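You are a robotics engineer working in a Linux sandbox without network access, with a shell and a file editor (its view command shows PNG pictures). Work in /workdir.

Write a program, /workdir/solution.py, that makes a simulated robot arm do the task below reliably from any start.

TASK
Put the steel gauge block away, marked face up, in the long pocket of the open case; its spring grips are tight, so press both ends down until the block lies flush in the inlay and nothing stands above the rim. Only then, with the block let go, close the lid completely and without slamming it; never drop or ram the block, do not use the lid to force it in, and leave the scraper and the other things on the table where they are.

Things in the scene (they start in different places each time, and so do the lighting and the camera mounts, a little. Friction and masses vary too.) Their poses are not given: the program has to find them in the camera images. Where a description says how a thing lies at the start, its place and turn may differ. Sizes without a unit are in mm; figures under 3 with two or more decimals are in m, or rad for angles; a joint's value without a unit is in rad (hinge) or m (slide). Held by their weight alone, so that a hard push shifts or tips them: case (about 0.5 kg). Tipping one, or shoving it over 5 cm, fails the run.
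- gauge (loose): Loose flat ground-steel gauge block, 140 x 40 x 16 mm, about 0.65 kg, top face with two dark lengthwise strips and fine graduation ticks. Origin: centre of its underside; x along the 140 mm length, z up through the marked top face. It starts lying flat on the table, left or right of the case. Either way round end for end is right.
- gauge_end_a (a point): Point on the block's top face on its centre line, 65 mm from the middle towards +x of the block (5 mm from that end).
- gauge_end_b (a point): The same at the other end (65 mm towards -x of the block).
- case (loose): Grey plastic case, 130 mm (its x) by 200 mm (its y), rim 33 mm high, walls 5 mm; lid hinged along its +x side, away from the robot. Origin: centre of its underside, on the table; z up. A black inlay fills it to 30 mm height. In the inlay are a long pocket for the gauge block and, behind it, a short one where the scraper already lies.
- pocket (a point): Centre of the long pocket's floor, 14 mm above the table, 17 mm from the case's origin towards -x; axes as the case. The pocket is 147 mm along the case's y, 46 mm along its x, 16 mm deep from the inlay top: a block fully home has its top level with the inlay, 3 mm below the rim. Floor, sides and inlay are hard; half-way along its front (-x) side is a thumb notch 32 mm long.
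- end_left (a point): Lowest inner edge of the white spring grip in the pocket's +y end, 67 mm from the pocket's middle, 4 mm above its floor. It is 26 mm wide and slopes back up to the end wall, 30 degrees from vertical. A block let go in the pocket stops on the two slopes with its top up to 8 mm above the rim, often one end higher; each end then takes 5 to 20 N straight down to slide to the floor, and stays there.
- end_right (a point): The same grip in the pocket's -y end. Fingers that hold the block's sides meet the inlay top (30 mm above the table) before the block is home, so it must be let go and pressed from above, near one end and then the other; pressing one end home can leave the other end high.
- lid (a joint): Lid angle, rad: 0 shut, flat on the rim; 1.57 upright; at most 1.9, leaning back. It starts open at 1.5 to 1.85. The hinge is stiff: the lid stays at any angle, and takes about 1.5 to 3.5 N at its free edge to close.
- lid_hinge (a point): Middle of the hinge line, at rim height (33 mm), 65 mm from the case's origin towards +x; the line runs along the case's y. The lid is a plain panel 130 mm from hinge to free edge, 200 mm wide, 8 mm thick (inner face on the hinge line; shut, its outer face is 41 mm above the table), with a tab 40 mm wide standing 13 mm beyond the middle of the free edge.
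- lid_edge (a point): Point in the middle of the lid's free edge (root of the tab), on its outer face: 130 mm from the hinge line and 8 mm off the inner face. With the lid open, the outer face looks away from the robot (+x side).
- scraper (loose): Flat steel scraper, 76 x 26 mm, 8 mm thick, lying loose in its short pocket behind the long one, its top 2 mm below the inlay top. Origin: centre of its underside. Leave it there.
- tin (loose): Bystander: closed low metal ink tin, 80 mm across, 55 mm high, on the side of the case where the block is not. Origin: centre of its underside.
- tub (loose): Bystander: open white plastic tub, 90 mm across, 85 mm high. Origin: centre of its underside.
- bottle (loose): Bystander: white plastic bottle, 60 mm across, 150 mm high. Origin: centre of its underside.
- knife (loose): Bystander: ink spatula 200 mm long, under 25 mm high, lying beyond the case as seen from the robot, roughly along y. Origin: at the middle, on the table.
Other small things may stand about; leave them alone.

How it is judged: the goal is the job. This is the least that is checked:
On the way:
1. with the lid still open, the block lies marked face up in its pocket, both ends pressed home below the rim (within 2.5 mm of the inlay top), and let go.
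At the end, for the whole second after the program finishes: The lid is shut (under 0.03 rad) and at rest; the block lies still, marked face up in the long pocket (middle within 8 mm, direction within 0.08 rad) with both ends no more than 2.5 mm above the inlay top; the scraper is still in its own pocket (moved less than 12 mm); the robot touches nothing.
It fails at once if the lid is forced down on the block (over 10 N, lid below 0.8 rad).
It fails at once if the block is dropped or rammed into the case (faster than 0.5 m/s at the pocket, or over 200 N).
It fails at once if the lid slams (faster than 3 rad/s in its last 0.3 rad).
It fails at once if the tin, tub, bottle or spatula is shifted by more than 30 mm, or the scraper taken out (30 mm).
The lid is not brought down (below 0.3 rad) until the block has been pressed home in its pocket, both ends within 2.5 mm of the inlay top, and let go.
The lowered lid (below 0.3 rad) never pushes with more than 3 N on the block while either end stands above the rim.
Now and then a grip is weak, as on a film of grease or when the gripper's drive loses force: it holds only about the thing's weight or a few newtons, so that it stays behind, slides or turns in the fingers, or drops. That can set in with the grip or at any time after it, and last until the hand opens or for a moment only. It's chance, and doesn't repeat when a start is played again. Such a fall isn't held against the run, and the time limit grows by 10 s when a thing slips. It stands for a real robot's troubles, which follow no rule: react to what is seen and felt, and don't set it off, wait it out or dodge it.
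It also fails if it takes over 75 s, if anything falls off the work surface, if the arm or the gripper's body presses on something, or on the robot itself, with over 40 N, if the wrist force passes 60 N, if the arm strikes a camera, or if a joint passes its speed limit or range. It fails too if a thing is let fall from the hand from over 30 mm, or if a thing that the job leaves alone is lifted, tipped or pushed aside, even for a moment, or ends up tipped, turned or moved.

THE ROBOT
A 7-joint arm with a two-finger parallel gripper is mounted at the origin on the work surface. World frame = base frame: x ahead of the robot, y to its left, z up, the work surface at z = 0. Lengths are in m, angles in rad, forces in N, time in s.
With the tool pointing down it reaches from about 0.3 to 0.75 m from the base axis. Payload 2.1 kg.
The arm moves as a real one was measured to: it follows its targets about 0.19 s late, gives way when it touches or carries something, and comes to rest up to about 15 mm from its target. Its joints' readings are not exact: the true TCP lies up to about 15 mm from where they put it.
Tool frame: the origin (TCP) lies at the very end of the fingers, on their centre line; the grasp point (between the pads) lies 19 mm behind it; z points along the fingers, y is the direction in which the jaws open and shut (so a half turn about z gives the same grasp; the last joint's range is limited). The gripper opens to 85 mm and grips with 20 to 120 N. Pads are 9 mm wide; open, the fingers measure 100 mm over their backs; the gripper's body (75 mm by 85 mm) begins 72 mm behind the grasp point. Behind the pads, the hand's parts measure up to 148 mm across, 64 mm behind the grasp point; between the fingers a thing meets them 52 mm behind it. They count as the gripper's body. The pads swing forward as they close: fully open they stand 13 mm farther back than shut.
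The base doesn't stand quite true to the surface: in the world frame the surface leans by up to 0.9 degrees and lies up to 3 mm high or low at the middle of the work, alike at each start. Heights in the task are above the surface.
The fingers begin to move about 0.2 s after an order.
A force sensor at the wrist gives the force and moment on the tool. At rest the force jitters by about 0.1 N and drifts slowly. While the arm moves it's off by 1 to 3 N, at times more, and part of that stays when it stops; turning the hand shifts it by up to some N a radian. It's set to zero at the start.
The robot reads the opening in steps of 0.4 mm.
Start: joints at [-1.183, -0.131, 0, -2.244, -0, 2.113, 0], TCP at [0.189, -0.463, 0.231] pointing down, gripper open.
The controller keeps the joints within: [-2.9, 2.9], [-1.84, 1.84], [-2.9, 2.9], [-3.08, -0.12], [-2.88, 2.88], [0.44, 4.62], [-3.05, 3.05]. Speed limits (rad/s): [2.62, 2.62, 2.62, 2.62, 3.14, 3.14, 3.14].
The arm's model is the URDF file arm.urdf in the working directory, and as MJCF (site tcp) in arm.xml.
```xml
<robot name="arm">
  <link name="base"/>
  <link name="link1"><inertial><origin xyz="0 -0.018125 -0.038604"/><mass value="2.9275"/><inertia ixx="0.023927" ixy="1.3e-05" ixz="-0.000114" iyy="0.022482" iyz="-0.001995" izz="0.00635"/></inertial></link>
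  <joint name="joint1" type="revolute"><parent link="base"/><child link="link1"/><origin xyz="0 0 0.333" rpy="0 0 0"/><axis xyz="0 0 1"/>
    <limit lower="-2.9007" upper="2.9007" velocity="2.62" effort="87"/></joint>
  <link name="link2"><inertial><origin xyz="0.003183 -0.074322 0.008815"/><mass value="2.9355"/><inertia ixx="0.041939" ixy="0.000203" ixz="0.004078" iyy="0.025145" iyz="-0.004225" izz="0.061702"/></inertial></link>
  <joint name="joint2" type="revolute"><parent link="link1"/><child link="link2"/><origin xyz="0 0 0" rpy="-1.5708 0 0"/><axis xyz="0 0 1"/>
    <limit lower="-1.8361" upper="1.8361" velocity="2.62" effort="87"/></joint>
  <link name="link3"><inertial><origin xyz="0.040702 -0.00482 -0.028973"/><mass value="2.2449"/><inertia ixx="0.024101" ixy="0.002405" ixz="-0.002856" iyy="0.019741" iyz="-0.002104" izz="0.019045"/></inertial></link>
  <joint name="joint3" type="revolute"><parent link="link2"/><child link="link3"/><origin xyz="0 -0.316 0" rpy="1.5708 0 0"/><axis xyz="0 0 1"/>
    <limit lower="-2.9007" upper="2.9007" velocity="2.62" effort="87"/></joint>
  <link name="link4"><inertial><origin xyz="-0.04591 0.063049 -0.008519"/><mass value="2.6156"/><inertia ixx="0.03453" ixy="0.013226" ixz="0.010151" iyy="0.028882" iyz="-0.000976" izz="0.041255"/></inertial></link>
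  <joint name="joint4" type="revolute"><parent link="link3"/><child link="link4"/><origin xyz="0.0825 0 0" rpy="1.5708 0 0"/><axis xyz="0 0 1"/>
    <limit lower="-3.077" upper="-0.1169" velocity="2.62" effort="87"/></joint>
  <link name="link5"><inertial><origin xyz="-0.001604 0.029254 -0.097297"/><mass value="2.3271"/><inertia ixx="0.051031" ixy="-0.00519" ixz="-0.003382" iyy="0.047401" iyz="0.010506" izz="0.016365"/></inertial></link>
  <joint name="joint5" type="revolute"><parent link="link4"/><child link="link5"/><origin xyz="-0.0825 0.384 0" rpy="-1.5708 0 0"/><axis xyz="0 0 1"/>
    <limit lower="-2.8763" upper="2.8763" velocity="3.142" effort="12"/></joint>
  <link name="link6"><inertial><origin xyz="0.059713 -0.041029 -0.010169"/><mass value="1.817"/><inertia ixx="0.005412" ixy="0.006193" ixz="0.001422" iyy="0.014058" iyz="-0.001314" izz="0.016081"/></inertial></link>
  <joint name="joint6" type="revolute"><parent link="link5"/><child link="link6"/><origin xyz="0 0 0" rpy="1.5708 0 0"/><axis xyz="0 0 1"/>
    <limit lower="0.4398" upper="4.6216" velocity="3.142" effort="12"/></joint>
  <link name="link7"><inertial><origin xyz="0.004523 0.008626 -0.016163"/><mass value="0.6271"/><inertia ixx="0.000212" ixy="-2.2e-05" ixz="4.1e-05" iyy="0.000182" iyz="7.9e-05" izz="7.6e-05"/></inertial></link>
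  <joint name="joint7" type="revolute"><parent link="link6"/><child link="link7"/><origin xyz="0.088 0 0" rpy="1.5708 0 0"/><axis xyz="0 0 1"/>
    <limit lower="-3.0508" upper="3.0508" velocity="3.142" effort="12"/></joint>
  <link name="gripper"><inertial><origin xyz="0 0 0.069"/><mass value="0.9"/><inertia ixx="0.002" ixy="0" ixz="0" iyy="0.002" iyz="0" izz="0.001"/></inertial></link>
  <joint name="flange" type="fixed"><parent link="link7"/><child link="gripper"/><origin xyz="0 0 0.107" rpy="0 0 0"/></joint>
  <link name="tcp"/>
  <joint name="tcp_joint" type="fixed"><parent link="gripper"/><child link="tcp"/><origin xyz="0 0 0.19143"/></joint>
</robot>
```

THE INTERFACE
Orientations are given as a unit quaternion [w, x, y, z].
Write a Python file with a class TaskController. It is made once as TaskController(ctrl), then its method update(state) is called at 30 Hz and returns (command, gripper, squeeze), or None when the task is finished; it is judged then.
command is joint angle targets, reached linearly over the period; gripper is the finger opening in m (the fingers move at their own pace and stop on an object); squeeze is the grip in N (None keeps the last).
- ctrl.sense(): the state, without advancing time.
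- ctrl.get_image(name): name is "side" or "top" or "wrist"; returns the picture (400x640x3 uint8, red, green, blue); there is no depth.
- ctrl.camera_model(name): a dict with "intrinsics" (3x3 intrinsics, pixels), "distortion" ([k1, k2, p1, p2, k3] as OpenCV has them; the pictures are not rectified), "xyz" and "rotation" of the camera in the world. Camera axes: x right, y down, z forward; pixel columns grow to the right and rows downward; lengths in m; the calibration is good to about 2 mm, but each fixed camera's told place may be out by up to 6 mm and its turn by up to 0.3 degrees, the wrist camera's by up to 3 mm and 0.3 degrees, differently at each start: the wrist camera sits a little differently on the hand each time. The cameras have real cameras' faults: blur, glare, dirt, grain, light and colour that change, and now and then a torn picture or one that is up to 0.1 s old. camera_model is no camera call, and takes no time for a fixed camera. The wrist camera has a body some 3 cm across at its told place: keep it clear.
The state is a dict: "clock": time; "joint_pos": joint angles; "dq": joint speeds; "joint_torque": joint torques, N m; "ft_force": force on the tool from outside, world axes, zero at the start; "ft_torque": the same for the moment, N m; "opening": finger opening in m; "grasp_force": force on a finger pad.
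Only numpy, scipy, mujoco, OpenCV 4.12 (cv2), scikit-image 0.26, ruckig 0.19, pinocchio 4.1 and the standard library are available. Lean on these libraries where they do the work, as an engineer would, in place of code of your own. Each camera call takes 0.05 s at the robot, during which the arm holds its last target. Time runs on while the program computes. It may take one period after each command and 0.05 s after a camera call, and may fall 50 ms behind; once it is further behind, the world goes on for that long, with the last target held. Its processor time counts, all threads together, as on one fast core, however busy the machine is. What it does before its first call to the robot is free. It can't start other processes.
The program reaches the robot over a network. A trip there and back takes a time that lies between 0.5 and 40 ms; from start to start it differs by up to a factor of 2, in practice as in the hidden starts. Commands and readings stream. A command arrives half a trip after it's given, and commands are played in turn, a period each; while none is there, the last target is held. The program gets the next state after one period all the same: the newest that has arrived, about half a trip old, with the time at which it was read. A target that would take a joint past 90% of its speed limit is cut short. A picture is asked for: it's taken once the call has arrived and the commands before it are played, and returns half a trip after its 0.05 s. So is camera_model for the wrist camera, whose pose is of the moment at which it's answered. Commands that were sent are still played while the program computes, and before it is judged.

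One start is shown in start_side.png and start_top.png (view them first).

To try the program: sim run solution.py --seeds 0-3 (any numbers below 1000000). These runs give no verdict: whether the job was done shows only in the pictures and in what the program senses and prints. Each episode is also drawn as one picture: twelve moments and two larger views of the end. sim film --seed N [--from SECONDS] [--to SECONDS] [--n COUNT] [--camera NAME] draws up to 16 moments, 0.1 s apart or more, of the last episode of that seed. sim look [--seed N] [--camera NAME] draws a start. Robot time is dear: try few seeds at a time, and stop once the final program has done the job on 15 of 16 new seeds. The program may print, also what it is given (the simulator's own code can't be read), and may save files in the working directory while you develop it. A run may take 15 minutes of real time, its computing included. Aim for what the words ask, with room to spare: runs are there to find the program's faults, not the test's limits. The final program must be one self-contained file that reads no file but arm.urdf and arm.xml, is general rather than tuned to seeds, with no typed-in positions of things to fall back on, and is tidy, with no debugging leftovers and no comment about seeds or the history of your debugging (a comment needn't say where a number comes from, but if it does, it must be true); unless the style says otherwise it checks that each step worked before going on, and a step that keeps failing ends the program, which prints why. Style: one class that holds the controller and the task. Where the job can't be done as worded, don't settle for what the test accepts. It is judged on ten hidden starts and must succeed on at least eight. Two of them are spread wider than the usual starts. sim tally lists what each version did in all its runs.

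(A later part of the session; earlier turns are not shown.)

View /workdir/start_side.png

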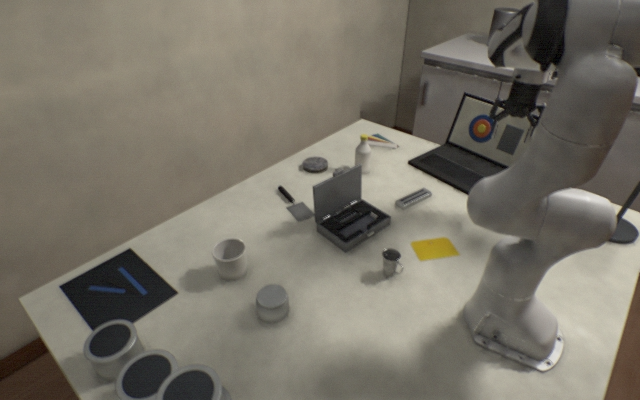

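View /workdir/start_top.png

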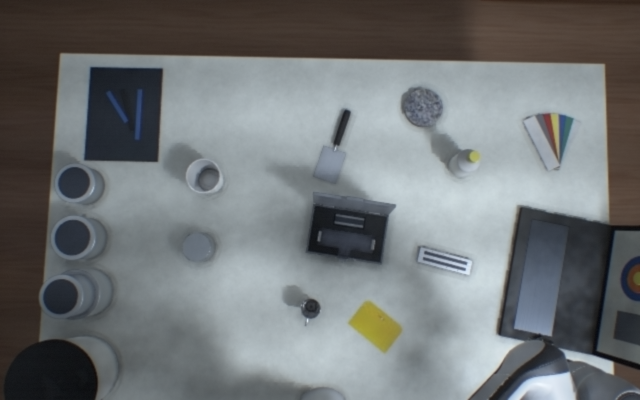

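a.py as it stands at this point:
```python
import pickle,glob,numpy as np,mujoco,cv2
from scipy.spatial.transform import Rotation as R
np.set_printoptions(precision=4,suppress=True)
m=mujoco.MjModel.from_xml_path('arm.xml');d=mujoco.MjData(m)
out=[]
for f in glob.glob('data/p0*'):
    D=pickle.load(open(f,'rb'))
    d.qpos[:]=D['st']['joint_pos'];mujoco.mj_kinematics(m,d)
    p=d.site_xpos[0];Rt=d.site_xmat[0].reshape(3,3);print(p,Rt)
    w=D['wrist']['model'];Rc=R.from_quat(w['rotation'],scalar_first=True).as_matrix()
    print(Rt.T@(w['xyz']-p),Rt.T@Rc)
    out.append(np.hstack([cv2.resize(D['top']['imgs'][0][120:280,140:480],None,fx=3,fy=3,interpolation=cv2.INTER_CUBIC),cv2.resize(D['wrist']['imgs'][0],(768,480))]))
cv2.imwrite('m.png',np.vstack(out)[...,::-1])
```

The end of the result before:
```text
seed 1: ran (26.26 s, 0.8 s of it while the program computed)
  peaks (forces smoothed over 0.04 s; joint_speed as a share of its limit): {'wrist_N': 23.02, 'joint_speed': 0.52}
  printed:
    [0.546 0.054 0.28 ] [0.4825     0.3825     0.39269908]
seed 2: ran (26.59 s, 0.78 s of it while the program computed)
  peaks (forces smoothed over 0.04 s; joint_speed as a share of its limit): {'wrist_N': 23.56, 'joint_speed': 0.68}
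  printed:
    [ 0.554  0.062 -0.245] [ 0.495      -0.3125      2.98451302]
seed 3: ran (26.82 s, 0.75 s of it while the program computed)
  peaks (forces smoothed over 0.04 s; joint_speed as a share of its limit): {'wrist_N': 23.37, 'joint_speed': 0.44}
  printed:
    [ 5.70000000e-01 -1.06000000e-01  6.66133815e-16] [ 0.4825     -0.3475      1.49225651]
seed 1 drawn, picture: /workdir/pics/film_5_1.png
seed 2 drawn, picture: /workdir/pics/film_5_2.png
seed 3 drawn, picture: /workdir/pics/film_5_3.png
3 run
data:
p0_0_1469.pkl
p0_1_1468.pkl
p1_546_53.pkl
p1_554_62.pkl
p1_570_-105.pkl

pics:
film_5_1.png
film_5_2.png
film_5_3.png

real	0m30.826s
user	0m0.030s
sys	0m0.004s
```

```bash
cd /workdir; cat > a.py <<'E'
import pickle,glob,numpy as np,mujoco,cv2
from scipy.spatial.transform import Rotation as R
np.set_printoptions(precision=1,suppress=True,linewidth=200)
m=mujoco.MjModel.from_xml_path('arm.xml');d=mujoco.MjData(m)
def fk(q):
    d.qpos[:]=q;mujoco.mj_kinematics(m,d);return d.site_xpos[0].copy()*1000
out=[]
for f in sorted(glob.glob('data/p1*')):
    log,sh=pickle.load(open(f,'rb'))
    out.append(np.vstack([sh[i]['img'] for i in (2,3,5,6,8)]))
for l in log[::4]:
    print('%.2f %6s'%(l['clock'],l['tag']),fk(l['ref']),fk(l['joint_pos'])-fk(l['ref']),fk(l['cmd'])-fk(l['ref']),(l['joint_pos']-l['cmd'])*1000,l['ft_force'],'%.1f'%(l['opening']*1000))
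cv2.imwrite('m.png',np.hstack(out)[...,::-1])
E
python a.py
```

View /workdir/m.png

View /workdir/pics/film_5_2.png

```text
0.00     go [ 189.8 -463.1  232.2] [-0. -0. -0.] [0. 0. 0.] [ 0.  -1.6  0.  -2.2 -0.1  2.7  0.1] [0. 0. 0.] 85.4
1.01     go [ 191.6 -461.3  232.3] [-1.8 -1.8 -0. ] [0. 0. 0.] [-4.7  1.3  0.1  0.9 -0.1  2.5 -6.7] [-0.1  0.  -0.1] 85.4
1.14     go [ 199.4 -453.6  232.4] [-9.1 -9.3 -0.2] [0. 0. 0.] [-25.3  13.3   1.3  13.7  -0.2   1.7 -35.6] [-0.1 -0.1 -0.2] 85.0
1.27     go [ 215.7 -437.6  232.8] [-22.2 -24.   -0.5] [0. 0. 0.] [-63.3  36.4   2.4  37.8  -0.2   0.7 -92.9] [-0.9 -0.3 -0.4] 85.0
1.41     go [ 241.2 -412.5  233.3] [-36.6 -43.6  -0.8] [0. 0. 0.] [-110.2   64.7    2.8   66.9   -0.2    0.2 -158.4] [-0.5 -1.3 -0.6] 85.0
1.54     go [ 275.2 -379.2  234.1] [-49.1 -61.6  -1.6] [0. 0. 0.] [-158.5   81.     4.8   81.2   -0.3    1.1 -222.6] [-1.1 -2.6 -1. ] 85.0
1.68     go [ 315.7 -339.3  234.9] [-58.1 -74.4  -2.1] [0. 0. 0.] [-200.8   73.9    8.9   71.2   -0.3    3.2 -277.3] [ 0.1 -1.4  0.3] 85.0
1.81     go [ 360.  -295.7  235.9] [-63.2 -81.1  -1.8] [0. 0. 0.] [-229.    42.1   13.9   38.1   -0.3    5.8 -313.2] [ 0.1 -1.2 -0.6] 85.0
1.94     go [ 405.2 -251.3  236.8] [-64.9 -81.4  -0.9] [0. 0. 0.] [-235.9   -6.1   18.3  -10.    -0.2    9.3 -323.1] [ 1.  -2.4 -0.3] 85.0
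2.08     go [ 448.  -209.2  237.8] [-65.3 -74.3  -0.8] [0. 0. 0.] [-220.1  -59.6   20.8  -67.3   -0.2   15.2 -305.7] [-0.8  0.3 -0.1] 85.0
2.21     go [ 485.5 -172.4  238.6] [-64.4 -61.9   0.7] [0. 0. 0.] [-186.9 -110.2   21.7 -121.5   -0.1   24.3 -266. ] [ 0.2  0.3 -0.3] 85.0
2.34     go [ 515.4 -143.   239.2] [-57.1 -48.6   3.6] [0. 0. 0.] [-146.1 -133.9   21.8 -147.2   -0.    35.4 -213.4] [ 0.8  1.1 -0.5] 85.0
2.48     go [ 536.3 -122.4  239.6] [-44.  -34.5   4.8] [0. 0. 0.] [-105.4 -126.1   21.8 -142.3    0.    45.8 -156.8] [0.5 0.3 0.2] 85.0
2.61     go [ 548.2 -110.7  239.9] [-28.6 -20.    3.7] [0. 0. 0.] [ -68.7  -96.    21.8 -113.5    0.1   47.4 -102.5] [ 0.7  0.6 -1. ] 85.0
2.74     go [ 552.6 -106.4  240. ] [-13.9  -7.2   1.8] [0. 0. 0.] [-39.3 -58.2  21.8 -73.5   0.1  41.4 -56.7] [ 1.1  0.8 -0. ] 85.0
2.88     go [ 553. -106.  240.] [-3.3  0.7  0.2] [0. 0. 0.] [-21.4 -27.9  21.4 -39.8   0.1  34.2 -27.2] [ 0.6 -0.  -0.5] 85.0
3.01     go [ 553. -106.  240.] [ 1.   1.8 -0.5] [0. 0. 0.] [-15.9 -13.6  19.3 -23.2   0.1  29.6 -17.5] [ 0.2 -0.  -0.5] 85.0
3.14     go [ 553. -106.  240.] [ 1.7  0.1 -0.3] [0. 0. 0.] [-15.8 -10.4  16.4 -18.4   0.1  27.2 -16.8] [-0.1 -0.2 -0.4] 85.0
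3.27     go [ 553. -106.  240.] [ 1.6 -0.9  0.2] [0. 0. 0.] [-15.8 -10.4  14.7 -17.2   0.1  26.  -16.8] [-0.  -0.2 -0.3] 85.0
3.41     go [ 553. -106.  240.] [ 1.6 -1.   0.3] [0. 0. 0.] [-15.8 -10.4  14.5 -17.    0.1  25.8 -16.8] [-0.  -0.3 -0.3] 85.0
3.54     go [ 553. -106.  240.] [ 1.6 -0.9  0.3] [-0.5  0.3 -0.1] [-20.5 -13.6  18.9 -22.    0.1  33.5 -21.9] [-0.1 -0.  -0.2] 85.0
3.67     go [ 553. -106.  240.] [ 0.9 -0.8  0.3] [-1.   0.6 -0.1] [-26.  -17.7  24.  -28.1   0.1  40.  -26.7] [-0.1 -0.3 -0.3] 85.0
3.81     go [ 553. -106.  240.] [-0.3 -0.4  0.6] [-1.1  0.8 -0.3] [-26.8 -21.   24.8 -30.6   0.1  38.3 -26.6] [ 0.2  0.1 -0.2] 85.0
3.94     go [ 553. -106.  240.] [-0.8  0.   0.9] [-0.9  0.9 -0.6] [-24.5 -21.8  22.8 -29.4   0.2  33.6 -23.8] [-0.1  0.1 -0.2] 85.0
4.08     go [ 553. -106.  240.] [-0.6  0.3  0.7] [-0.6  0.8 -0.9] [-21.  -20.2  19.9 -26.3   0.2  29.3 -20.5] [-0.2 -0.1 -0.2] 85.0
4.21     go [ 553. -106.  240.] [-0.1  0.3  0.2] [-0.4  0.6 -1.1] [-18.1 -17.1  17.4 -22.8   0.2  26.6 -17.8] [ 0.2 -0.1 -0.2] 85.0
4.34     go [ 553. -106.  240.] [ 0.4  0.2 -0.3] [-0.5  0.5 -1.1] [-16.4 -13.7  15.8 -19.7   0.2  25.4 -16.3] [-0.1 -0.2 -0.3] 85.0
4.47  c0.12 [ 553. -106.  240.] [ 0.5  0.  -0.6] [-0.6  0.5 -0.9] [-15.6 -11.6  14.9 -17.9   0.3  24.7 -15.6] [-0.1 -0.1 -0.1] 85.0
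4.68  c0.12 [ 553.  -106.   235.7] [0.6 0.  3.7] [-0.6  0.5 -0.9] [-15.6 -15.2  14.9 -11.1   0.2  14.5 -15.6] [-0.1 -0.1 -0. ] 85.0
4.82  c0.12 [ 553.  -106.   220.4] [ 0.5  0.  18.6] [-0.6  0.5 -1. ] [-15.7 -28.6  14.9  12.    0.3 -22.6 -15.7] [-0.3  0.1  0.2] 85.0
4.95  c0.12 [ 553.  -106.   194.8] [-0.3  0.2 40. ] [-0.5  0.4 -1.2] [-15.7 -48.3  14.9  46.3   0.3 -84.3 -15.7] [-0.6 -0.   0.6] 85.0
5.08  c0.12 [ 553.  -106.   165.2] [-0.9  0.3 55.2] [-0.4  0.3 -1.4] [ -15.7  -66.4   14.9   67.6    0.4 -133.4  -15.7] [ 0.5 -0.8  1.2] 85.0
5.22  c0.12 [ 553.  -106.   139.6] [ 0.1  0.1 54. ] [-0.4  0.1 -1.7] [ -15.7  -71.4   14.9   60.     0.4 -132.   -15.8] [ 0.  -1.2  0.4] 85.0
5.35  c0.12 [ 553.  -106.   124.3] [-0.4  0.2 37.2] [-0.4  0.  -1.8] [-15.7 -54.   14.9  39.    0.5 -97.7 -15.8] [ 0.7 -0.  -0.2] 85.0
5.48  c0.12 [ 553. -106.  120.] [-1.4  0.3 15. ] [-0.4  0.  -1.9] [-15.7 -21.9  14.9  21.1   0.5 -53.8 -15.8] [-0.2 -0.1 -1.2] 85.0
5.62  c0.12 [ 553. -106.  120.] [-2.   0.4  0.7] [-0.4  0.  -1.9] [-15.6   2.1  14.8  14.6   0.5 -28.6 -15.8] [ 0.2 -0.1 -1.4] 85.0
5.75  c0.12 [ 553. -106.  120.] [-1.9  0.3 -1.9] [-0.4  0.  -1.9] [-15.7   7.4  14.7  14.6   0.5 -24.3 -15.8] [ 0.2 -0.   0.3] 85.0
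5.88  c0.12 [ 553. -106.  120.] [-1.5  0.3 -1.8] [-0.1 -0.  -1.5] [-15.2  11.9  14.2  21.9   0.6 -33.2 -15.4] [ 0.1  0.  -0.2] 85.0
6.02  c0.12 [ 553. -106.  120.] [-0.7  0.1 -1.6] [ 0.4 -0.1 -0.8] [-14.2  21.   13.3  36.4   0.7 -50.3 -14.5] [-0.1 -0.1 -0.4] 85.0
6.15  c0.12 [ 553. -106.  120.] [ 2.4 -0.5 -0.9] [-0.1  0.  -0.3] [-13.2  30.2  12.3  50.4   0.8 -55.1 -13.7] [-0.1 -0.2 -0.2] 85.0
6.28  c0.12 [ 553. -106.  120.] [ 4.7 -0.9 -1. ] [-1.8  0.4  0.1] [-12.2  37.7  11.3  58.6   0.9 -50.1 -12.8] [ 0.2 -0.1 -0.1] 85.0
6.42  c0.12 [ 553. -106.  120.] [ 4.4 -0.9 -1.5] [-3.8  0.8  0.6] [-11.3  40.1  10.4  57.6   1.  -41.5 -11.9] [ 0.2 -0.  -0.4] 85.0
6.55 c0.065 [ 553. -106.  120.] [ 2.5 -0.5 -1.4] [-4.8  1.   1. ] [-10.6  36.2   9.6  50.    1.1 -34.4 -11.3] [-0.1 -0.  -0.3] 85.0
6.76 c0.065 [ 553. -106.  118.] [-0.4  0.   1.9] [-4.8  1.   1. ] [-10.6  21.6   9.6  38.5   1.1 -35.3 -11.3] [ 0.2  0.2 -0.1] 85.0
6.89 c0.065 [ 553. -106.  111.] [-1.   0.2  9.3] [-4.9  1.   1.2] [-10.6   7.    9.6  39.6   1.2 -49.8 -11.3] [ 0.  -0.2 -0.1] 85.0
7.03 c0.065 [ 553.  -106.    99.3] [-1.6  0.3 19.2] [-4.9  0.9  1.4] [-10.6 -13.2   9.6  39.9   1.2 -68.  -11.4] [ 0.4 -0.5 -0.1] 85.0
7.16 c0.065 [ 553.  -106.    85.7] [-3.3  0.6 27.9] [-5.   0.9  1.7] [-10.5 -36.2   9.6  32.4   1.2 -79.8 -11.4] [-0.  -0.3  0.1] 85.0
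7.29 c0.065 [ 553. -106.   74.] [-4.8  0.9 29.9] [-5.   0.8  2. ] [-10.6 -46.7   9.6  22.3   1.3 -77.7 -11.4] [-0.4 -0.4  0. ] 85.0
7.42 c0.065 [ 553. -106.   67.] [-5.8  1.1 23.8] [-5.   0.8  2.1] [-10.5 -38.8   9.6  14.6   1.3 -62.5 -11.4] [-0.   0.3 -0.4] 85.0
7.56 c0.065 [ 553. -106.   65.] [-6.3  1.2 13.8] [-5.   0.8  2.2] [-10.5 -19.8   9.6  11.4   1.3 -42.6 -11.4] [ 0.4 -0.5 -0.7] 85.0
7.69 c0.065 [ 553. -106.   65.] [-6.4  1.2  6.7] [-5.   0.8  2.2] [-10.6  -5.1   9.7  11.3   1.3 -30.1 -11.5] [-0.1 -0.3 -0.7] 85.0
7.83 c0.065 [ 553. -106.   65.] [-6.6  1.2  4.8] [-5.   0.8  2.2] [-10.5  -1.3   9.6  11.3   1.3 -27.3 -11.4] [-0.1 -0.1 -0.4] 85.0
7.96 c0.065 [ 553. -106.   65.] [-6.4  1.2  4.9] [-3.7  0.5  1.2] [-10.1  -7.1   9.1   5.2   1.4 -25.  -11.1] [ 0.  -0.2 -0.3] 85.0
8.09 c0.065 [ 553. -106.   65.] [-6.4  1.2  4.9] [-1.2  0.1 -0.8] [ -9.1 -18.6   8.2  -7.    1.6 -21.6 -10.2] [ 0.1 -0.1 -0.1] 85.0
8.22 c0.065 [ 553. -106.   65.] [-6.5  1.2  4.7] [ 1.4 -0.4 -2.7] [ -8.1 -29.8   7.2 -19.3   1.8 -18.1  -9.4] [-0.1 -0.1 -0.2] 85.0
8.36 c0.065 [ 553. -106.   65.] [-5.9  1.1  3.9] [ 3.8 -0.9 -4.5] [ -7.1 -37.2   6.2 -28.4   2.1 -14.8  -8.6] [-0.  -0.2 -0.1] 85.0
8.49 c0.065 [ 553. -106.   65.] [-4.   0.7  2.3] [ 5.7 -1.2 -5.8] [ -6.2 -37.    5.3 -30.1   2.2 -11.4  -7.8] [-0.1 -0.3 -0.3] 85.0
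8.62 c0.065 [ 553. -106.   65.] [-1.3  0.2  0.4] [ 6.5 -1.3 -6.2] [ -5.4 -30.2   4.6 -24.6   2.4  -8.8  -7.2] [ 0.1 -0.  -0.2] 85.0
8.83 c0.065 [ 553. -106.   65.] [ 1.8 -0.4 -1.9] [ 6.5 -1.3 -6.2] [ -5.4 -17.8   4.6 -12.7   2.4  -8.8  -7.2] [-0.2 -0.  -0.1] 85.0
8.97 c0.065 [ 553. -106.   65.] [ 2.5 -0.6 -2.4] [ 6.5 -1.3 -6.2] [ -5.4 -15.1   4.5 -10.1   2.4  -8.8  -7.3] [ 0.2 -0.2 -0.6] 77.7
9.10 c0.065 [ 553. -106.   65.] [ 2.8 -0.6 -2.3] [ 6.5 -1.3 -6.2] [ -5.4 -14.8   4.5  -9.5   2.4  -8.8  -7.3] [ 0.1 -0.  -0.3] 57.7
9.23 c0.065 [ 553. -106.   65.] [ 2.8 -0.6 -2.3] [ 6.5 -1.3 -6.2] [ -5.5 -14.8   4.5  -9.4   2.4  -8.8  -7.2] [-0.1 -0.1 -0.4] 38.0
9.37 c0.065 [ 553. -106.   65.] [ 2.8 -0.6 -2.3] [ 6.5 -1.3 -6.2] [ -5.4 -14.8   4.6  -9.4   2.4  -8.8  -7.3] [-0.2 -0.  -0.2] 17.9
9.50 c0.065 [ 553. -106.   65.] [ 2.8 -0.6 -2.3] [ 6.5 -1.3 -6.2] [ -5.4 -14.8   4.5  -9.4   2.4  -8.8  -7.3] [-0.1 -0.1 -0.1] 0.4
9.63 c0.065 [ 553. -106.   65.] [ 2.8 -0.6 -2.3] [ 6.5 -1.3 -6.2] [ -5.4 -14.8   4.6  -9.4   2.4  -8.8  -7.3] [-0.1 -0.  -0.2] 0.0
9.77 c0.065 [ 553. -106.   65.] [ 2.8 -0.6 -2.3] [ 6.5 -1.3 -6.2] [ -5.4 -14.8   4.6  -9.4   2.4  -8.8  -7.2] [-0.  -0.1 -0.1] 0.0
9.90 c0.065 [ 553.  -106.    65.1] [ 2.8 -0.6 -2.3] [ 6.5 -1.3 -6.2] [ -5.4 -14.7   4.5  -9.4   2.4  -8.7  -7.2] [-0.1 -0.1 -0.1] 0.0
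10.11 c0.065 [ 553.  -106.    70.5] [ 2.8 -0.6 -7.8] [ 6.6 -1.3 -6.2] [ -5.4  -4.2   4.5 -10.8   2.4   3.3  -7.2] [-0.1 -0.  -0.3] 0.0
10.24 c0.065 [ 553.  -106.    90.3] [  3.5  -0.8 -27. ] [ 6.9 -1.4 -6. ] [ -5.5  32.8   4.5 -16.6   2.3  47.4  -7.2] [-0.  -0.4 -0.5] 7.3
10.38 c0.065 [ 553.  -106.   123.4] [  7.9  -1.6 -55.7] [ 7.3 -1.4 -5.8] [ -5.4  87.2   4.6 -26.8   2.2 119.9  -7.1] [-0.3  0.3 -1.4] 27.0
10.51 c0.065 [ 553.  -106.   161.6] [ 11.2  -2.2 -77.1] [ 7.8 -1.4 -5.5] [ -5.5 121.9   4.5 -39.3   2.1 165.4  -7.1] [-0.7  0.4 -1.4] 47.1
10.64 c0.065 [ 553.  -106.   194.7] [ 14.1  -2.7 -76.3] [ 8.1 -1.5 -5.4] [ -5.5 114.3   4.6 -44.9   2.  161.1  -7. ] [-0.5 -0.3 -1.7] 67.2
10.78 c0.065 [ 553.  -106.   214.5] [ 15.7  -3.  -53.7] [ 8.3 -1.5 -5.3] [ -5.5  74.9   4.6 -34.9   2.  115.4  -7. ] [-0.2  0.2 -1.2] 84.7
10.91 c0.065 [ 553.  -106.   219.9] [ 15.4  -2.9 -23. ] [ 8.4 -1.5 -5.2] [ -5.4  29.1   4.5 -13.4   2.   55.9  -7. ] [-0.2 -0.4  1.3] 85.0
11.04    gob [ 552.9 -106.3  220. ] [14.4 -2.5 -4. ] [ 8.4 -1.5 -5.2] [-4.9  0.7  4.6 -0.7  2.  21.6 -6.6] [-0.4 -0.1  1.4] 85.0
11.18    gob [ 552.1 -109.2  220. ] [14.6  0.6 -1.1] [ 8.4 -1.6 -5.2] [ 0.4 -3.8  4.5  0.9  2.  16.3 -2.1] [ 0.1 -0.1 -0.4] 85.0
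11.31    gob [ 549.8 -117.1  220. ] [16.6  8.5 -1.9] [ 8.4 -1.7 -5.2] [15.  -0.5  4.5  3.4  2.  15.4  9.9] [ 0.1  0.  -0.6] 85.0
11.44    gob [ 545.7 -131.   220. ] [20.2 20.3 -2.2] [ 8.3 -1.9 -5.2] [37.6  2.6  3.9  6.7  2.  14.5 31.1] [-0.2  0.6 -0.4] 85.0
11.57    gob [ 539.9 -150.9  220. ] [24.2 31.6 -2.2] [ 8.3 -2.2 -5.2] [59.8  4.3  3.5  9.   2.  13.8 57. ] [-0.  1.  0.] 85.0
11.71    gob [ 532.6 -175.8  220. ] [27.6 39.9 -2.2] [ 8.1 -2.6 -5.2] [77.9  3.5  2.   7.9  2.  13.9 74. ] [0.2 0.9 0.1] 85.0
11.84    gob [ 524.3 -204.3  220. ] [29.6 44.8 -2.3] [ 8.  -3.  -5.2] [90.4 -1.8 -0.1  1.2  2.  15.2 84.1] [ 0.4  0.9 -1. ] 85.0
11.97    gob [ 515.5 -234.3  220. ] [29.6 46.9 -2.3] [ 7.8 -3.5 -5.3] [ 96.6 -12.2  -1.9 -12.2   2.   18.1  88.3] [ 0.2  0.5 -1. ] 85.0
12.11    gob [ 506.9 -263.8  220. ] [27.  46.6 -2.5] [ 7.6 -3.9 -5.4] [ 95.9 -26.8  -3.3 -31.6   2.   22.5  86.9] [ 0.2 -0.2  0.4] 85.0
12.24    gob [ 499.1 -290.7  220. ] [22.5 43.7 -3.2] [ 7.3 -4.2 -5.6] [ 88.5 -41.3  -4.  -52.2   2.   27.9  80.1] [-0.3 -0.2  0.5] 85.0
12.38    gob [ 492.5 -313.3  220. ] [19.1 37.6 -3.3] [ 7.2 -4.5 -5.7] [ 75.8 -49.3  -4.4 -63.6   2.1  33.5  69.2] [-0.5  0.4 -0.1] 85.0
12.51    gob [ 487.5 -330.2  220. ] [16.1 28.7 -3.2] [ 7.  -4.7 -5.8] [ 59.6 -49.3  -4.5 -64.5   2.1  37.   55.6] [-0.1 -0.4  0. ] 85.0
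12.64    gob [ 484.4 -341.1  220. ] [13.  18.6 -3.5] [ 6.9 -4.8 -5.9] [ 42.  -42.9  -4.4 -56.9   2.1  36.1  41.1] [ 0.3 -1.1  0.1] 85.0
12.78    gob [ 482.9 -346.3  220. ] [10.4  8.6 -3.9] [ 6.8 -4.8 -5.9] [ 25.5 -33.   -4.4 -44.7   2.1  33.4  27.6] [ 0.  -0.7 -0.3] 85.0
12.91    gob [ 482.5 -347.5  220. ] [ 8.8  0.8 -4.3] [ 6.8 -4.8 -5.9] [ 13.3 -23.2  -4.4 -32.5   2.1  30.5  17.4] [ 0.3 -0.3 -0.5] 85.0
13.04  b0.12 [ 482.5 -347.5  219.1] [ 8.5 -2.8 -3.7] [ 6.8 -4.8 -5.9] [  8.2 -17.8  -4.5 -23.5   2.1  26.4  13.1] [ 0.  -0.4 -0.2] 85.0
13.18  b0.12 [ 482.5 -347.5  211.3] [ 9.  -3.2  3.9] [ 6.8 -4.8 -6. ] [  8.  -22.7  -4.4  -9.8   2.1   7.5  12.7] [ 0.1 -0.2 -0.2] 85.0
13.31  b0.12 [ 482.5 -347.5  193.8] [ 8.7 -3.1 19.7] [ 6.6 -4.7 -6. ] [  8.  -37.6  -4.4  13.2   2.1 -33.2  12.7] [-0.3 -0.1  0.4] 85.0
13.44  b0.12 [ 482.5 -347.5  170. ] [ 7.5 -2.2 36.4] [ 6.4 -4.5 -6.2] [  8.  -53.4  -4.4  40.2   2.2 -87.6  12.7] [ 0.1 -0.1  0.6] 85.0
13.57  b0.12 [ 482.5 -347.5  146.2] [ 7.4 -2.2 43.5] [ 6.1 -4.4 -6.3] [   8.   -61.8   -4.4   50.7    2.2 -113.6   12.6] [-0.4 -0.4 -0.7] 85.0
13.71  b0.12 [ 482.5 -347.5  128.7] [ 7.5 -2.3 35.7] [ 5.9 -4.3 -6.4] [  8.  -54.8  -4.4  40.7   2.3 -99.1  12.6] [-0.4 -0.3 -0.4] 85.0
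13.84  b0.12 [ 482.5 -347.5  120.9] [ 6.8 -1.9 17.9] [ 5.8 -4.2 -6.4] [  8.  -31.9  -4.4  25.1   2.3 -65.2  12.6] [-0.2 -0.7 -1.2] 85.0
13.97  b0.12 [ 482.5 -347.5  120. ] [ 6.  -1.5  1.1] [ 5.8 -4.2 -6.4] [  8.   -6.7  -4.5  15.4   2.3 -35.   12.6] [-0.5  0.2 -1.4] 85.0
14.11  b0.12 [ 482.5 -347.5  120. ] [ 6.  -1.5 -5.3] [ 5.8 -4.2 -6.4] [  8.    4.5  -4.4  14.1   2.3 -25.   12.6] [-0.2  0.  -0.9] 85.0
14.24  b0.12 [ 482.5 -347.5  120. ] [ 6.2 -1.6 -5.4] [ 5.8 -4.2 -6.4] [  8.    4.9  -4.4  14.1   2.3 -23.7  12.6] [-0.  -0.1 -0.4] 85.0
14.38  b0.12 [ 482.5 -347.5  120. ] [ 6.3 -1.7 -5.4] [ 3.3 -3.5 -4.2] [ 14.4  16.4  -9.   25.5   2.5 -25.7  21.2] [-0.   0.  -0.2] 85.0
14.51  b0.12 [ 482.5 -347.5  120. ] [ 6.5 -1.8 -5.3] [ 0.7 -2.8 -2.1] [ 20.6  27.7 -13.6  36.9   2.6 -27.5  26. ] [-0.   0.1 -0.4] 85.0
14.64  b0.12 [ 482.5 -347.5  120. ] [ 6.3 -2.5 -4.5] [-1.9 -1.9 -0.2] [ 25.5  37.4 -17.8  48.2   2.8 -29.6  25.2] [-0.1 -0.3 -0.4] 85.0
14.78  b0.12 [ 482.5 -347.5  120. ] [ 5.2 -3.1 -2.6] [-4.2 -0.7  1.1] [ 25.5  41.4 -19.2  55.3   3.  -31.7  21.2] [ 0.1 -0.2 -0.2] 85.0
14.91  b0.12 [ 482.5 -347.5  120. ] [ 2.9 -2.7 -0.6] [-5.8  0.5  1.6] [ 22.2  38.4 -17.9  54.9   3.1 -33.7  16.4] [-0.1 -0.4 -0.3] 85.0
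15.12  b0.05 [ 482.5 -347.5  119.4] [-0.3 -0.7  2. ] [-6.   0.8  1.6] [ 17.   24.4 -13.4  41.4   3.2 -33.   13.2] [ 0.2 -0.3 -0.1] 85.0
15.25  b0.05 [ 482.5 -347.5  113.9] [-1.2  0.4  7.8] [-6.   0.8  1.7] [ 16.3  11.6 -12.2  39.3   3.2 -43.3  13.1] [-0.1 -0.2 -0. ] 85.0
15.38  b0.05 [ 482.5 -347.5  101.7] [-1.4  0.8 18.8] [-6.   0.9  1.9] [ 16.3  -8.4 -11.8  41.7   3.2 -64.1  13.1] [ 0.5 -0.2  0.1] 85.0
15.52  b0.05 [ 482.5 -347.5   85. ] [-2.7  1.6 31.3] [-5.9  1.   2.3] [ 16.2 -35.9 -11.8  36.6   3.2 -83.2  13.1] [ 0.5 -0.2  0.3] 85.0
15.65  b0.05 [ 482.5 -347.5   68.3] [-4.1  2.7 38. ] [-5.8  1.1  2.6] [ 16.2 -56.1 -11.8  25.4   3.3 -88.8  13. ] [0.8 0.3 0.9] 85.0
15.78  b0.05 [ 482.5 -347.5   56.1] [-5.1  3.5 34.3] [-5.8  1.1  2.8] [ 16.2 -55.4 -11.8  14.6   3.4 -76.8  13. ] [ 0.2 -0.2 -0.4] 85.0
15.92  b0.05 [ 482.5 -347.5   50.6] [-5.7  4.  22.8] [-5.7  1.2  2.9] [ 16.2 -36.1 -11.8   8.7   3.4 -53.9  13. ] [-0.1 -0.3 -1. ] 85.0
16.05  b0.05 [ 482.5 -347.5   50. ] [-5.9  4.1 10.8] [-5.7  1.2  2.9] [ 16.2 -13.1 -11.8   8.1   3.4 -33.2  13. ] [-0.4 -0.3 -1.4] 85.0
16.18  b0.05 [ 482.5 -347.5   50. ] [-6.2  4.3  5.4] [-5.7  1.2  2.9] [ 16.2  -2.7 -11.7   8.    3.4 -24.7  13. ] [ 0.2 -0.5 -0.6] 85.0
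16.32  b0.05 [ 482.5 -347.5   50. ] [-6.1  4.3  5.2] [-5.7  1.2  2.9] [ 16.3  -2.  -11.7   8.1   3.4 -23.6  13. ] [-0.1 -0.1 -0.1] 85.0
16.45  b0.05 [ 482.5 -347.5   50. ] [-6.   4.2  5.2] [-3.3 -0.5  0.9] [ 15.4 -13.7 -11.1  -4.6   3.7 -21.1  11.5] [ 0.  -0.2 -0. ] 85.0
16.58  b0.05 [ 482.5 -347.5   50. ] [-6.   4.2  5.2] [-0.9 -2.2 -1.2] [ 14.5 -25.4 -10.4 -17.3   3.9 -18.8  10. ] [-0.1 -0.2 -0.1] 85.0
16.72  b0.05 [ 482.5 -347.5   50. ] [-5.7  4.   5.1] [ 1.4 -3.9 -3.4] [ 13.6 -36.   -9.6 -28.7   4.2 -16.5   8.5] [-0.1 -0.3  0.1] 85.0
16.85  b0.05 [ 482.5 -347.5   50. ] [-4.2  2.9  4.2] [ 3.3 -5.2 -5.3] [ 12.8 -40.2  -9.  -33.    4.4 -14.2   7. ] [-0.  -0.  -0.4] 85.0
16.98  b0.05 [ 482.5 -347.5   50. ] [-2.   1.4  2.4] [ 4.4 -5.9 -6.6] [ 11.9 -37.   -8.2 -30.4   4.7 -11.9   5.5] [-0.1 -0.1 -0.1] 85.0
17.19  b0.05 [ 482.5 -347.5   50. ] [ 0.7 -0.6 -1.1] [ 4.5 -6.  -6.8] [ 11.6 -22.7  -8.1 -17.3   4.8 -11.4   5.1] [ 0.4  0.1 -0.2] 85.0
17.32  b0.05 [ 482.5 -347.5   50. ] [ 1.6 -1.2 -2.2] [ 4.5 -6.  -6.8] [ 11.7 -17.8  -8.1 -12.7   4.8 -11.4   5.1] [ 0.3 -0.3 -0.3] 85.0
17.46  b0.05 [ 482.5 -347.5   50. ] [ 2.  -1.5 -2.4] [ 4.5 -6.  -6.8] [ 11.7 -16.6  -8.1 -11.3   4.8 -11.3   5.1] [ 0.  -0.1 -0.4] 67.9
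17.59  b0.05 [ 482.5 -347.5   50. ] [ 2.1 -1.6 -2.2] [ 4.5 -6.  -6.8] [ 11.7 -16.5  -8.1 -11.    4.8 -11.3   5.1] [ 0.1  0.  -0.3] 47.8
17.73  b0.05 [ 482.5 -347.5   50. ] [ 2.1 -1.6 -2.2] [ 4.5 -6.  -6.8] [ 11.6 -16.6  -8.1 -10.9   4.8 -11.3   5.1] [ 0.1 -0.1 -0.2] 27.7
17.86  b0.05 [ 482.5 -347.5   50. ] [ 2.1 -1.6 -2.2] [ 4.5 -6.  -6.8] [ 11.7 -16.5  -8.1 -10.9   4.8 -11.4   5.1] [ 0.1 -0.1 -0. ] 7.7
17.99  b0.05 [ 482.5 -347.5   50. ] [ 2.1 -1.6 -2.2] [ 4.5 -6.  -6.8] [ 11.7 -16.6  -8.1 -10.9   4.8 -11.4   5.1] [-0.   0.  -0.1] 0.0
18.12  b0.05 [ 482.5 -347.5   50. ] [ 2.1 -1.6 -2.2] [ 4.5 -6.  -6.8] [ 11.7 -16.6  -8.1 -10.9   4.8 -11.4   5.1] [-0.1  0.  -0.2] 0.0
18.26  b0.05 [ 482.5 -347.5   50. ] [ 2.1 -1.6 -2.2] [ 4.5 -6.  -6.8] [ 11.7 -16.5  -8.1 -10.9   4.8 -11.3   5.1] [-0.   0.  -0.1] 0.0
18.47  touch [ 482.5 -347.5   48.5] [ 2.1 -1.6 -0.7] [ 4.5 -6.  -6.8] [ 11.7 -19.4  -8.1 -10.7   4.8 -14.4   5.1] [ 0.  -0.  -0.1] 0.0
18.60  touch [ 482.5 -347.5   46.5] [ 2.1 -1.6  1.2] [ 4.5 -6.  -6.8] [ 11.7 -23.   -8.1 -10.5   4.8 -18.4   5.1] [ 0.1  0.1 -0. ] 0.0
18.73  touch [ 482.5 -347.5   44.5] [ 1.6 -1.3  2. ] [ 4.5 -6.  -6.8] [ 11.7 -25.   -8.1 -10.3   4.8 -22.4   5.1] [ 0.2  0.1 -0.2] 0.0
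18.87  touch [ 482.5 -347.5   42.5] [ 1.  -0.8  2.2] [ 4.5 -5.9 -6.8] [ 11.7 -25.6  -8.1 -10.2   4.8 -25.9   5.1] [-0.1  0.   0. ] 0.0
19.00  touch [ 482.5 -347.5   40.5] [ 0.8 -0.7  2. ] [ 4.5 -5.9 -6.9] [ 11.7 -25.5  -8.1 -10.1   4.8 -26.8   5.1] [ 0.1 -0.1 -0.1] 0.0
19.13  touch [ 482.5 -347.5   38.5] [ 0.8 -0.6  1.9] [ 4.4 -5.9 -6.9] [ 11.7 -25.2  -8.1 -10.    4.8 -26.8   5.1] [ 0.1 -0.1 -0.3] 0.0
19.27  touch [ 482.5 -347.5   36.5] [ 0.8 -0.7  1.9] [ 4.4 -5.8 -6.9] [ 11.7 -25.1  -8.1 -10.    4.8 -26.8   5.1] [-0.2 -0.2  0.2] 0.0
19.40  touch [ 482.5 -347.5   34.5] [ 0.8 -0.7  1.9] [ 4.4 -5.8 -6.9] [ 11.7 -25.1  -8.1  -9.9   4.8 -26.9   5. ] [ 0.2 -0.5 -0.2] 0.0
19.53  touch [ 482.5 -347.5   32.5] [ 0.8 -0.6  1.9] [ 4.4 -5.8 -6.9] [ 11.7 -25.2  -8.1 -10.    4.9 -27.    5.1] [ 0.3 -0.3 -0.1] 0.0
19.67  touch [ 482.5 -347.5   30.5] [ 0.8 -0.6  1.9] [ 4.4 -5.8 -6.9] [ 11.7 -25.3  -8.1 -10.    4.9 -27.1   5. ] [ 0.1 -0.1 -0. ] 0.0
19.80  touch [ 482.5 -347.5   28.5] [ 0.8 -0.6  1.9] [ 4.4 -5.7 -7. ] [ 11.7 -25.4  -8.1 -10.1   4.9 -27.1   5. ] [ 0.4 -0.4 -0. ] 0.0
19.93  touch [ 482.5 -347.5   26.5] [ 0.8 -0.6  1.9] [ 4.3 -5.7 -7. ] [ 11.7 -25.4  -8.1 -10.2   4.9 -27.1   5. ] [-0.2 -0.1  0.1] 0.0
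20.07  touch [ 482.5 -347.5   24.5] [ 0.7 -0.6  1.9] [ 4.3 -5.7 -7. ] [ 11.7 -25.5  -8.1 -10.4   4.9 -27.    5. ] [ 0.1  0.  -0.3] 0.0
20.20  touch [ 482.5 -347.5   22.5] [ 0.7 -0.6  1.9] [ 4.3 -5.6 -7. ] [ 11.7 -25.6  -8.1 -10.5   4.9 -27.    5. ] [ 0.  -0.2 -0.3] 0.0
20.33  touch [ 482.5 -347.5   20.5] [ 0.7 -0.5  1.9] [ 4.3 -5.6 -7. ] [ 11.7 -25.8  -8.1 -10.7   4.9 -27.    5. ] [-0.3 -0.1 -0.2] 0.0
20.47  touch [ 482.5 -347.5   18.5] [ 0.6 -0.5  1.9] [ 4.3 -5.6 -7. ] [ 11.7 -25.9  -8.1 -11.    4.9 -26.9   5. ] [ 0.  -0.2 -0.2] 0.0
20.60  touch [ 482.5 -347.5   16.5] [ 0.6 -0.5  1.9] [ 4.3 -5.6 -7.1] [ 11.7 -26.1  -8.1 -11.2   5.  -26.9   5. ] [ 0.1 -0.2 -0.1] 0.0
20.73  touch [ 482.5 -347.5   14.5] [ 0.5 -0.4  1.9] [ 4.2 -5.5 -7.1] [ 11.7 -26.3  -8.1 -11.4   5.  -26.9   5. ] [-0.4 -0.3 -0.1] 0.0
20.87  touch [ 482.5 -347.5   12.5] [ 0.5 -0.4  1.9] [ 4.2 -5.5 -7.1] [ 11.7 -26.4  -8.1 -11.5   5.  -26.9   5. ] [ 0.2 -0.1  0. ] 0.0
21.00  touch [ 482.5 -347.5   10.5] [ 0.9 -0.6  3.6] [ 4.2 -5.5 -7.1] [ 11.7 -29.2  -8.1 -10.9   5.  -29.6   5. ] [-1.   0.9  2.8] -0.0
21.13  touch [ 482.5 -347.5    8.5] [ 0.9 -0.7  5.6] [ 4.2 -5.4 -7.1] [ 11.7 -33.4  -8.1 -11.3   5.  -33.4   5. ] [-0.8  0.7  3.4] -0.0
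21.27  touch [ 482.5 -347.5    6.5] [ 0.9 -0.6  7.6] [ 4.2 -5.4 -7.1] [ 11.7 -37.5  -8.1 -11.7   5.  -37.1   5. ] [-1.   0.8  4.2] -0.0
21.40  touch [ 482.5 -347.5    4.5] [ 0.9 -0.6  9.5] [ 4.2 -5.4 -7.2] [ 11.7 -41.6  -8.  -12.2   5.  -40.8   5. ] [-1.3  0.9  5.7] -0.0
21.53  touch [ 482.5 -347.5    2.5] [ 0.8 -0.6 11.5] [ 4.1 -5.3 -7.2] [ 11.7 -45.8  -8.  -12.7   5.  -44.5   5. ] [-1.7  1.3  6.8] 0.0
21.67  touch [ 482.5 -347.5    0.5] [ 1.1 -0.8 13.5] [ 4.1 -5.3 -7.2] [ 11.7 -49.8  -8.1 -13.2   5.  -47.2   4.9] [-1.7  1.3  8. ] 0.0
21.80  touch [ 482.5 -347.5   -1.5] [ 1.6 -1.1 15.4] [ 4.1 -5.3 -7.2] [ 11.7 -53.6  -8.  -13.7   5.  -48.3   4.9] [-1.7  1.2  9.1] 0.0
21.93  touch [ 482.5 -347.5   -3.5] [ 1.9 -1.4 17.4] [ 4.1 -5.2 -7.2] [ 11.7 -57.5  -8.1 -14.3   5.1 -50.2   5. ] [-2.   1.5 10.6] 0.0
22.07  touch [ 482.5 -347.5   -5.5] [ 2.2 -1.6 19.3] [ 4.1 -5.2 -7.2] [ 11.7 -61.5  -8.1 -14.9   5.1 -52.2   4.9] [-2.   1.8 11.3] 0.0
22.20  touch [ 482.5 -347.5   -7.5] [ 2.6 -1.9 21.3] [ 4.  -5.2 -7.3] [ 11.7 -65.5  -8.  -15.6   5.1 -54.1   4.9] [-2.3  1.8 12.5] 0.0
22.33  touch [ 482.5 -347.5   -9.5] [ 2.9 -2.1 23.3] [ 4.  -5.2 -7.3] [ 11.7 -69.5  -8.1 -16.2   5.1 -56.    4.9] [-2.6  2.  13.7] 0.0
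22.47  touch [ 482.5 -347.5  -11.5] [ 3.2 -2.4 25.2] [ 4.  -5.1 -7.3] [ 11.7 -73.5  -8.1 -16.9   5.1 -57.9   4.9] [-2.6  2.  15. ] 0.0
22.60  touch [ 482.5 -347.5  -13.5] [ 3.6 -2.6 27.2] [ 4.  -5.1 -7.3] [ 11.7 -77.6  -8.  -17.7   5.1 -59.7   4.9] [-2.7  2.  16.1] 0.0
22.73  touch [ 482.5 -347.5  -15.5] [ 4.  -2.9 29.2] [ 4.  -5.1 -7.3] [ 11.7 -81.6  -8.1 -18.4   5.1 -61.5   4.9] [-2.8  2.2 17.2] 0.0
22.87  touch [ 482.5 -347.5  -17.5] [ 4.3 -3.1 31.2] [ 4.  -5.  -7.3] [ 11.7 -85.7  -8.  -19.2   5.2 -63.3   4.9] [-3.   2.3 18. ] 0.0
23.00  touch [ 482.5 -347.5  -19.5] [ 4.7 -3.4 33.1] [ 3.9 -5.  -7.4] [ 11.7 -89.7  -8.1 -20.1   5.2 -64.9   4.9] [-2.9  2.2 19.2] 0.0
23.13  touch [ 482.5 -347.5  -21.5] [ 5.1 -3.7 35.1] [ 3.9 -5.  -7.4] [ 11.7 -93.8  -8.  -20.9   5.2 -66.7   4.8] [-3.1  2.5 20.4] 0.0
23.27  touch [ 482.5 -347.5  -23.5] [ 5.5 -4.  37.1] [ 3.9 -4.9 -7.4] [ 11.7 -97.7  -8.1 -21.5   5.2 -68.5   4.9] [-3.2  2.7 21.5] 0.0
23.40  touch [ 482.5 -347.5  -24. ] [ 5.9 -4.3 37.5] [ 3.9 -4.9 -7.4] [ 11.7 -98.2  -8.1 -21.3   5.2 -67.7   4.8] [-3.2  2.5 22.6] 0.0
23.53  touch [ 482.5 -347.5  -24. ] [ 6.3 -4.5 37.5] [ 3.9 -4.9 -7.4] [ 11.7 -97.7  -8.  -20.8   5.2 -66.6   4.9] [-3.4  2.6 22.7] 0.0
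23.67  touch [ 482.5 -347.5  -24. ] [ 6.4 -4.6 37.5] [ 3.9 -4.9 -7.4] [ 11.7 -97.5  -8.1 -20.5   5.2 -66.4   4.8] [-3.4  2.6 22.6] 0.0
23.80  touch [ 482.5 -347.5  -24. ] [ 6.4 -4.6 37.5] [ 3.9 -4.9 -7.4] [ 11.7 -97.5  -8.1 -20.4   5.2 -66.4   4.8] [-3.4  2.7 22.7] 0.0
23.93     up [ 482.5 -347.5  -24. ] [ 6.4 -4.6 37.5] [ 3.9 -4.9 -7.4] [ 11.7 -97.5  -8.1 -20.4   5.2 -66.4   4.9] [-3.3  2.6 22.7] 0.0
24.14     up [ 482.5 -347.5  -21.4] [ 6.4 -4.6 34.9] [ 3.9 -5.  -7.4] [ 11.7 -91.7  -8.1 -19.3   5.2 -61.8   4.8] [-3.4  2.7 22.6] 0.0
24.27     up [ 482.5 -347.5  -11.9] [ 6.5 -4.7 25.5] [ 4.  -5.1 -7.3] [ 11.7 -71.   -8.  -15.4   5.1 -44.9   4.9] [-3.8  3.  22.1] 0.0
24.41     up [ 482.5 -347.5    3.9] [ 6.6 -4.8  9.9] [ 4.2 -5.4 -7.2] [ 11.7 -37.2  -8.1 -10.3   5.  -15.8   4.9] [-3.1  2.6 17.6] 0.0
24.54     up [ 482.5 -347.5   22.1] [ 6.9 -5.  -8.2] [ 4.3 -5.6 -7. ] [11.7  0.6 -8.  -6.5  4.9 18.9  5. ] [-1.8  1.4  9.2] -0.0
24.68     up [ 482.5 -347.5   37.9] [  7.2  -5.2 -23.6] [ 4.4 -5.9 -6.9] [11.7 31.9 -8.1 -5.4  4.8 49.9  5.1] [-0.2  0.4  0.2] 0.0
24.81     up [ 482.5 -347.5   47.4] [  8.4  -6.  -29.9] [ 4.5 -6.  -6.8] [11.7 46.3 -8.  -2.5  4.8 62.5  5.1] [ 0.  -0.1 -1. ] 0.0
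24.94     up [ 482.5 -347.5   50. ] [  9.8  -7.1 -22.6] [ 4.5 -6.  -6.8] [11.7 35.1 -8.1  3.   4.8 46.2  5.1] [ 0.1 -0.2 -0.1] 0.0
25.07     up [ 482.5 -347.5   50. ] [ 10.9  -7.9 -12. ] [ 4.5 -6.  -6.8] [11.7 16.  -8.   4.6  4.8 28.3  5.1] [ 0.2 -0.2 -0. ] 0.0
25.21     up [ 482.5 -347.5   50. ] [11.3 -8.2 -7.1] [ 4.5 -6.  -6.8] [11.7  6.8 -8.1  4.6  4.8 21.1  5.1] [ 0.  -0.1  0.3] 0.0
25.34     up [ 482.5 -347.5   50. ] [11.2 -8.2 -6.8] [ 4.5 -6.  -6.8] [11.7  6.1 -8.1  4.6  4.8 20.1  5.1] [ 0.  -0.1 -0.2] 0.0
25.48     up [ 482.5 -347.5   50. ] [11.2 -8.1 -6.8] [ 4.5 -6.  -6.8] [11.6  6.1 -8.1  4.6  4.8 19.8  5.1] [ 0.1 -0.1 -0.2] 0.0
```

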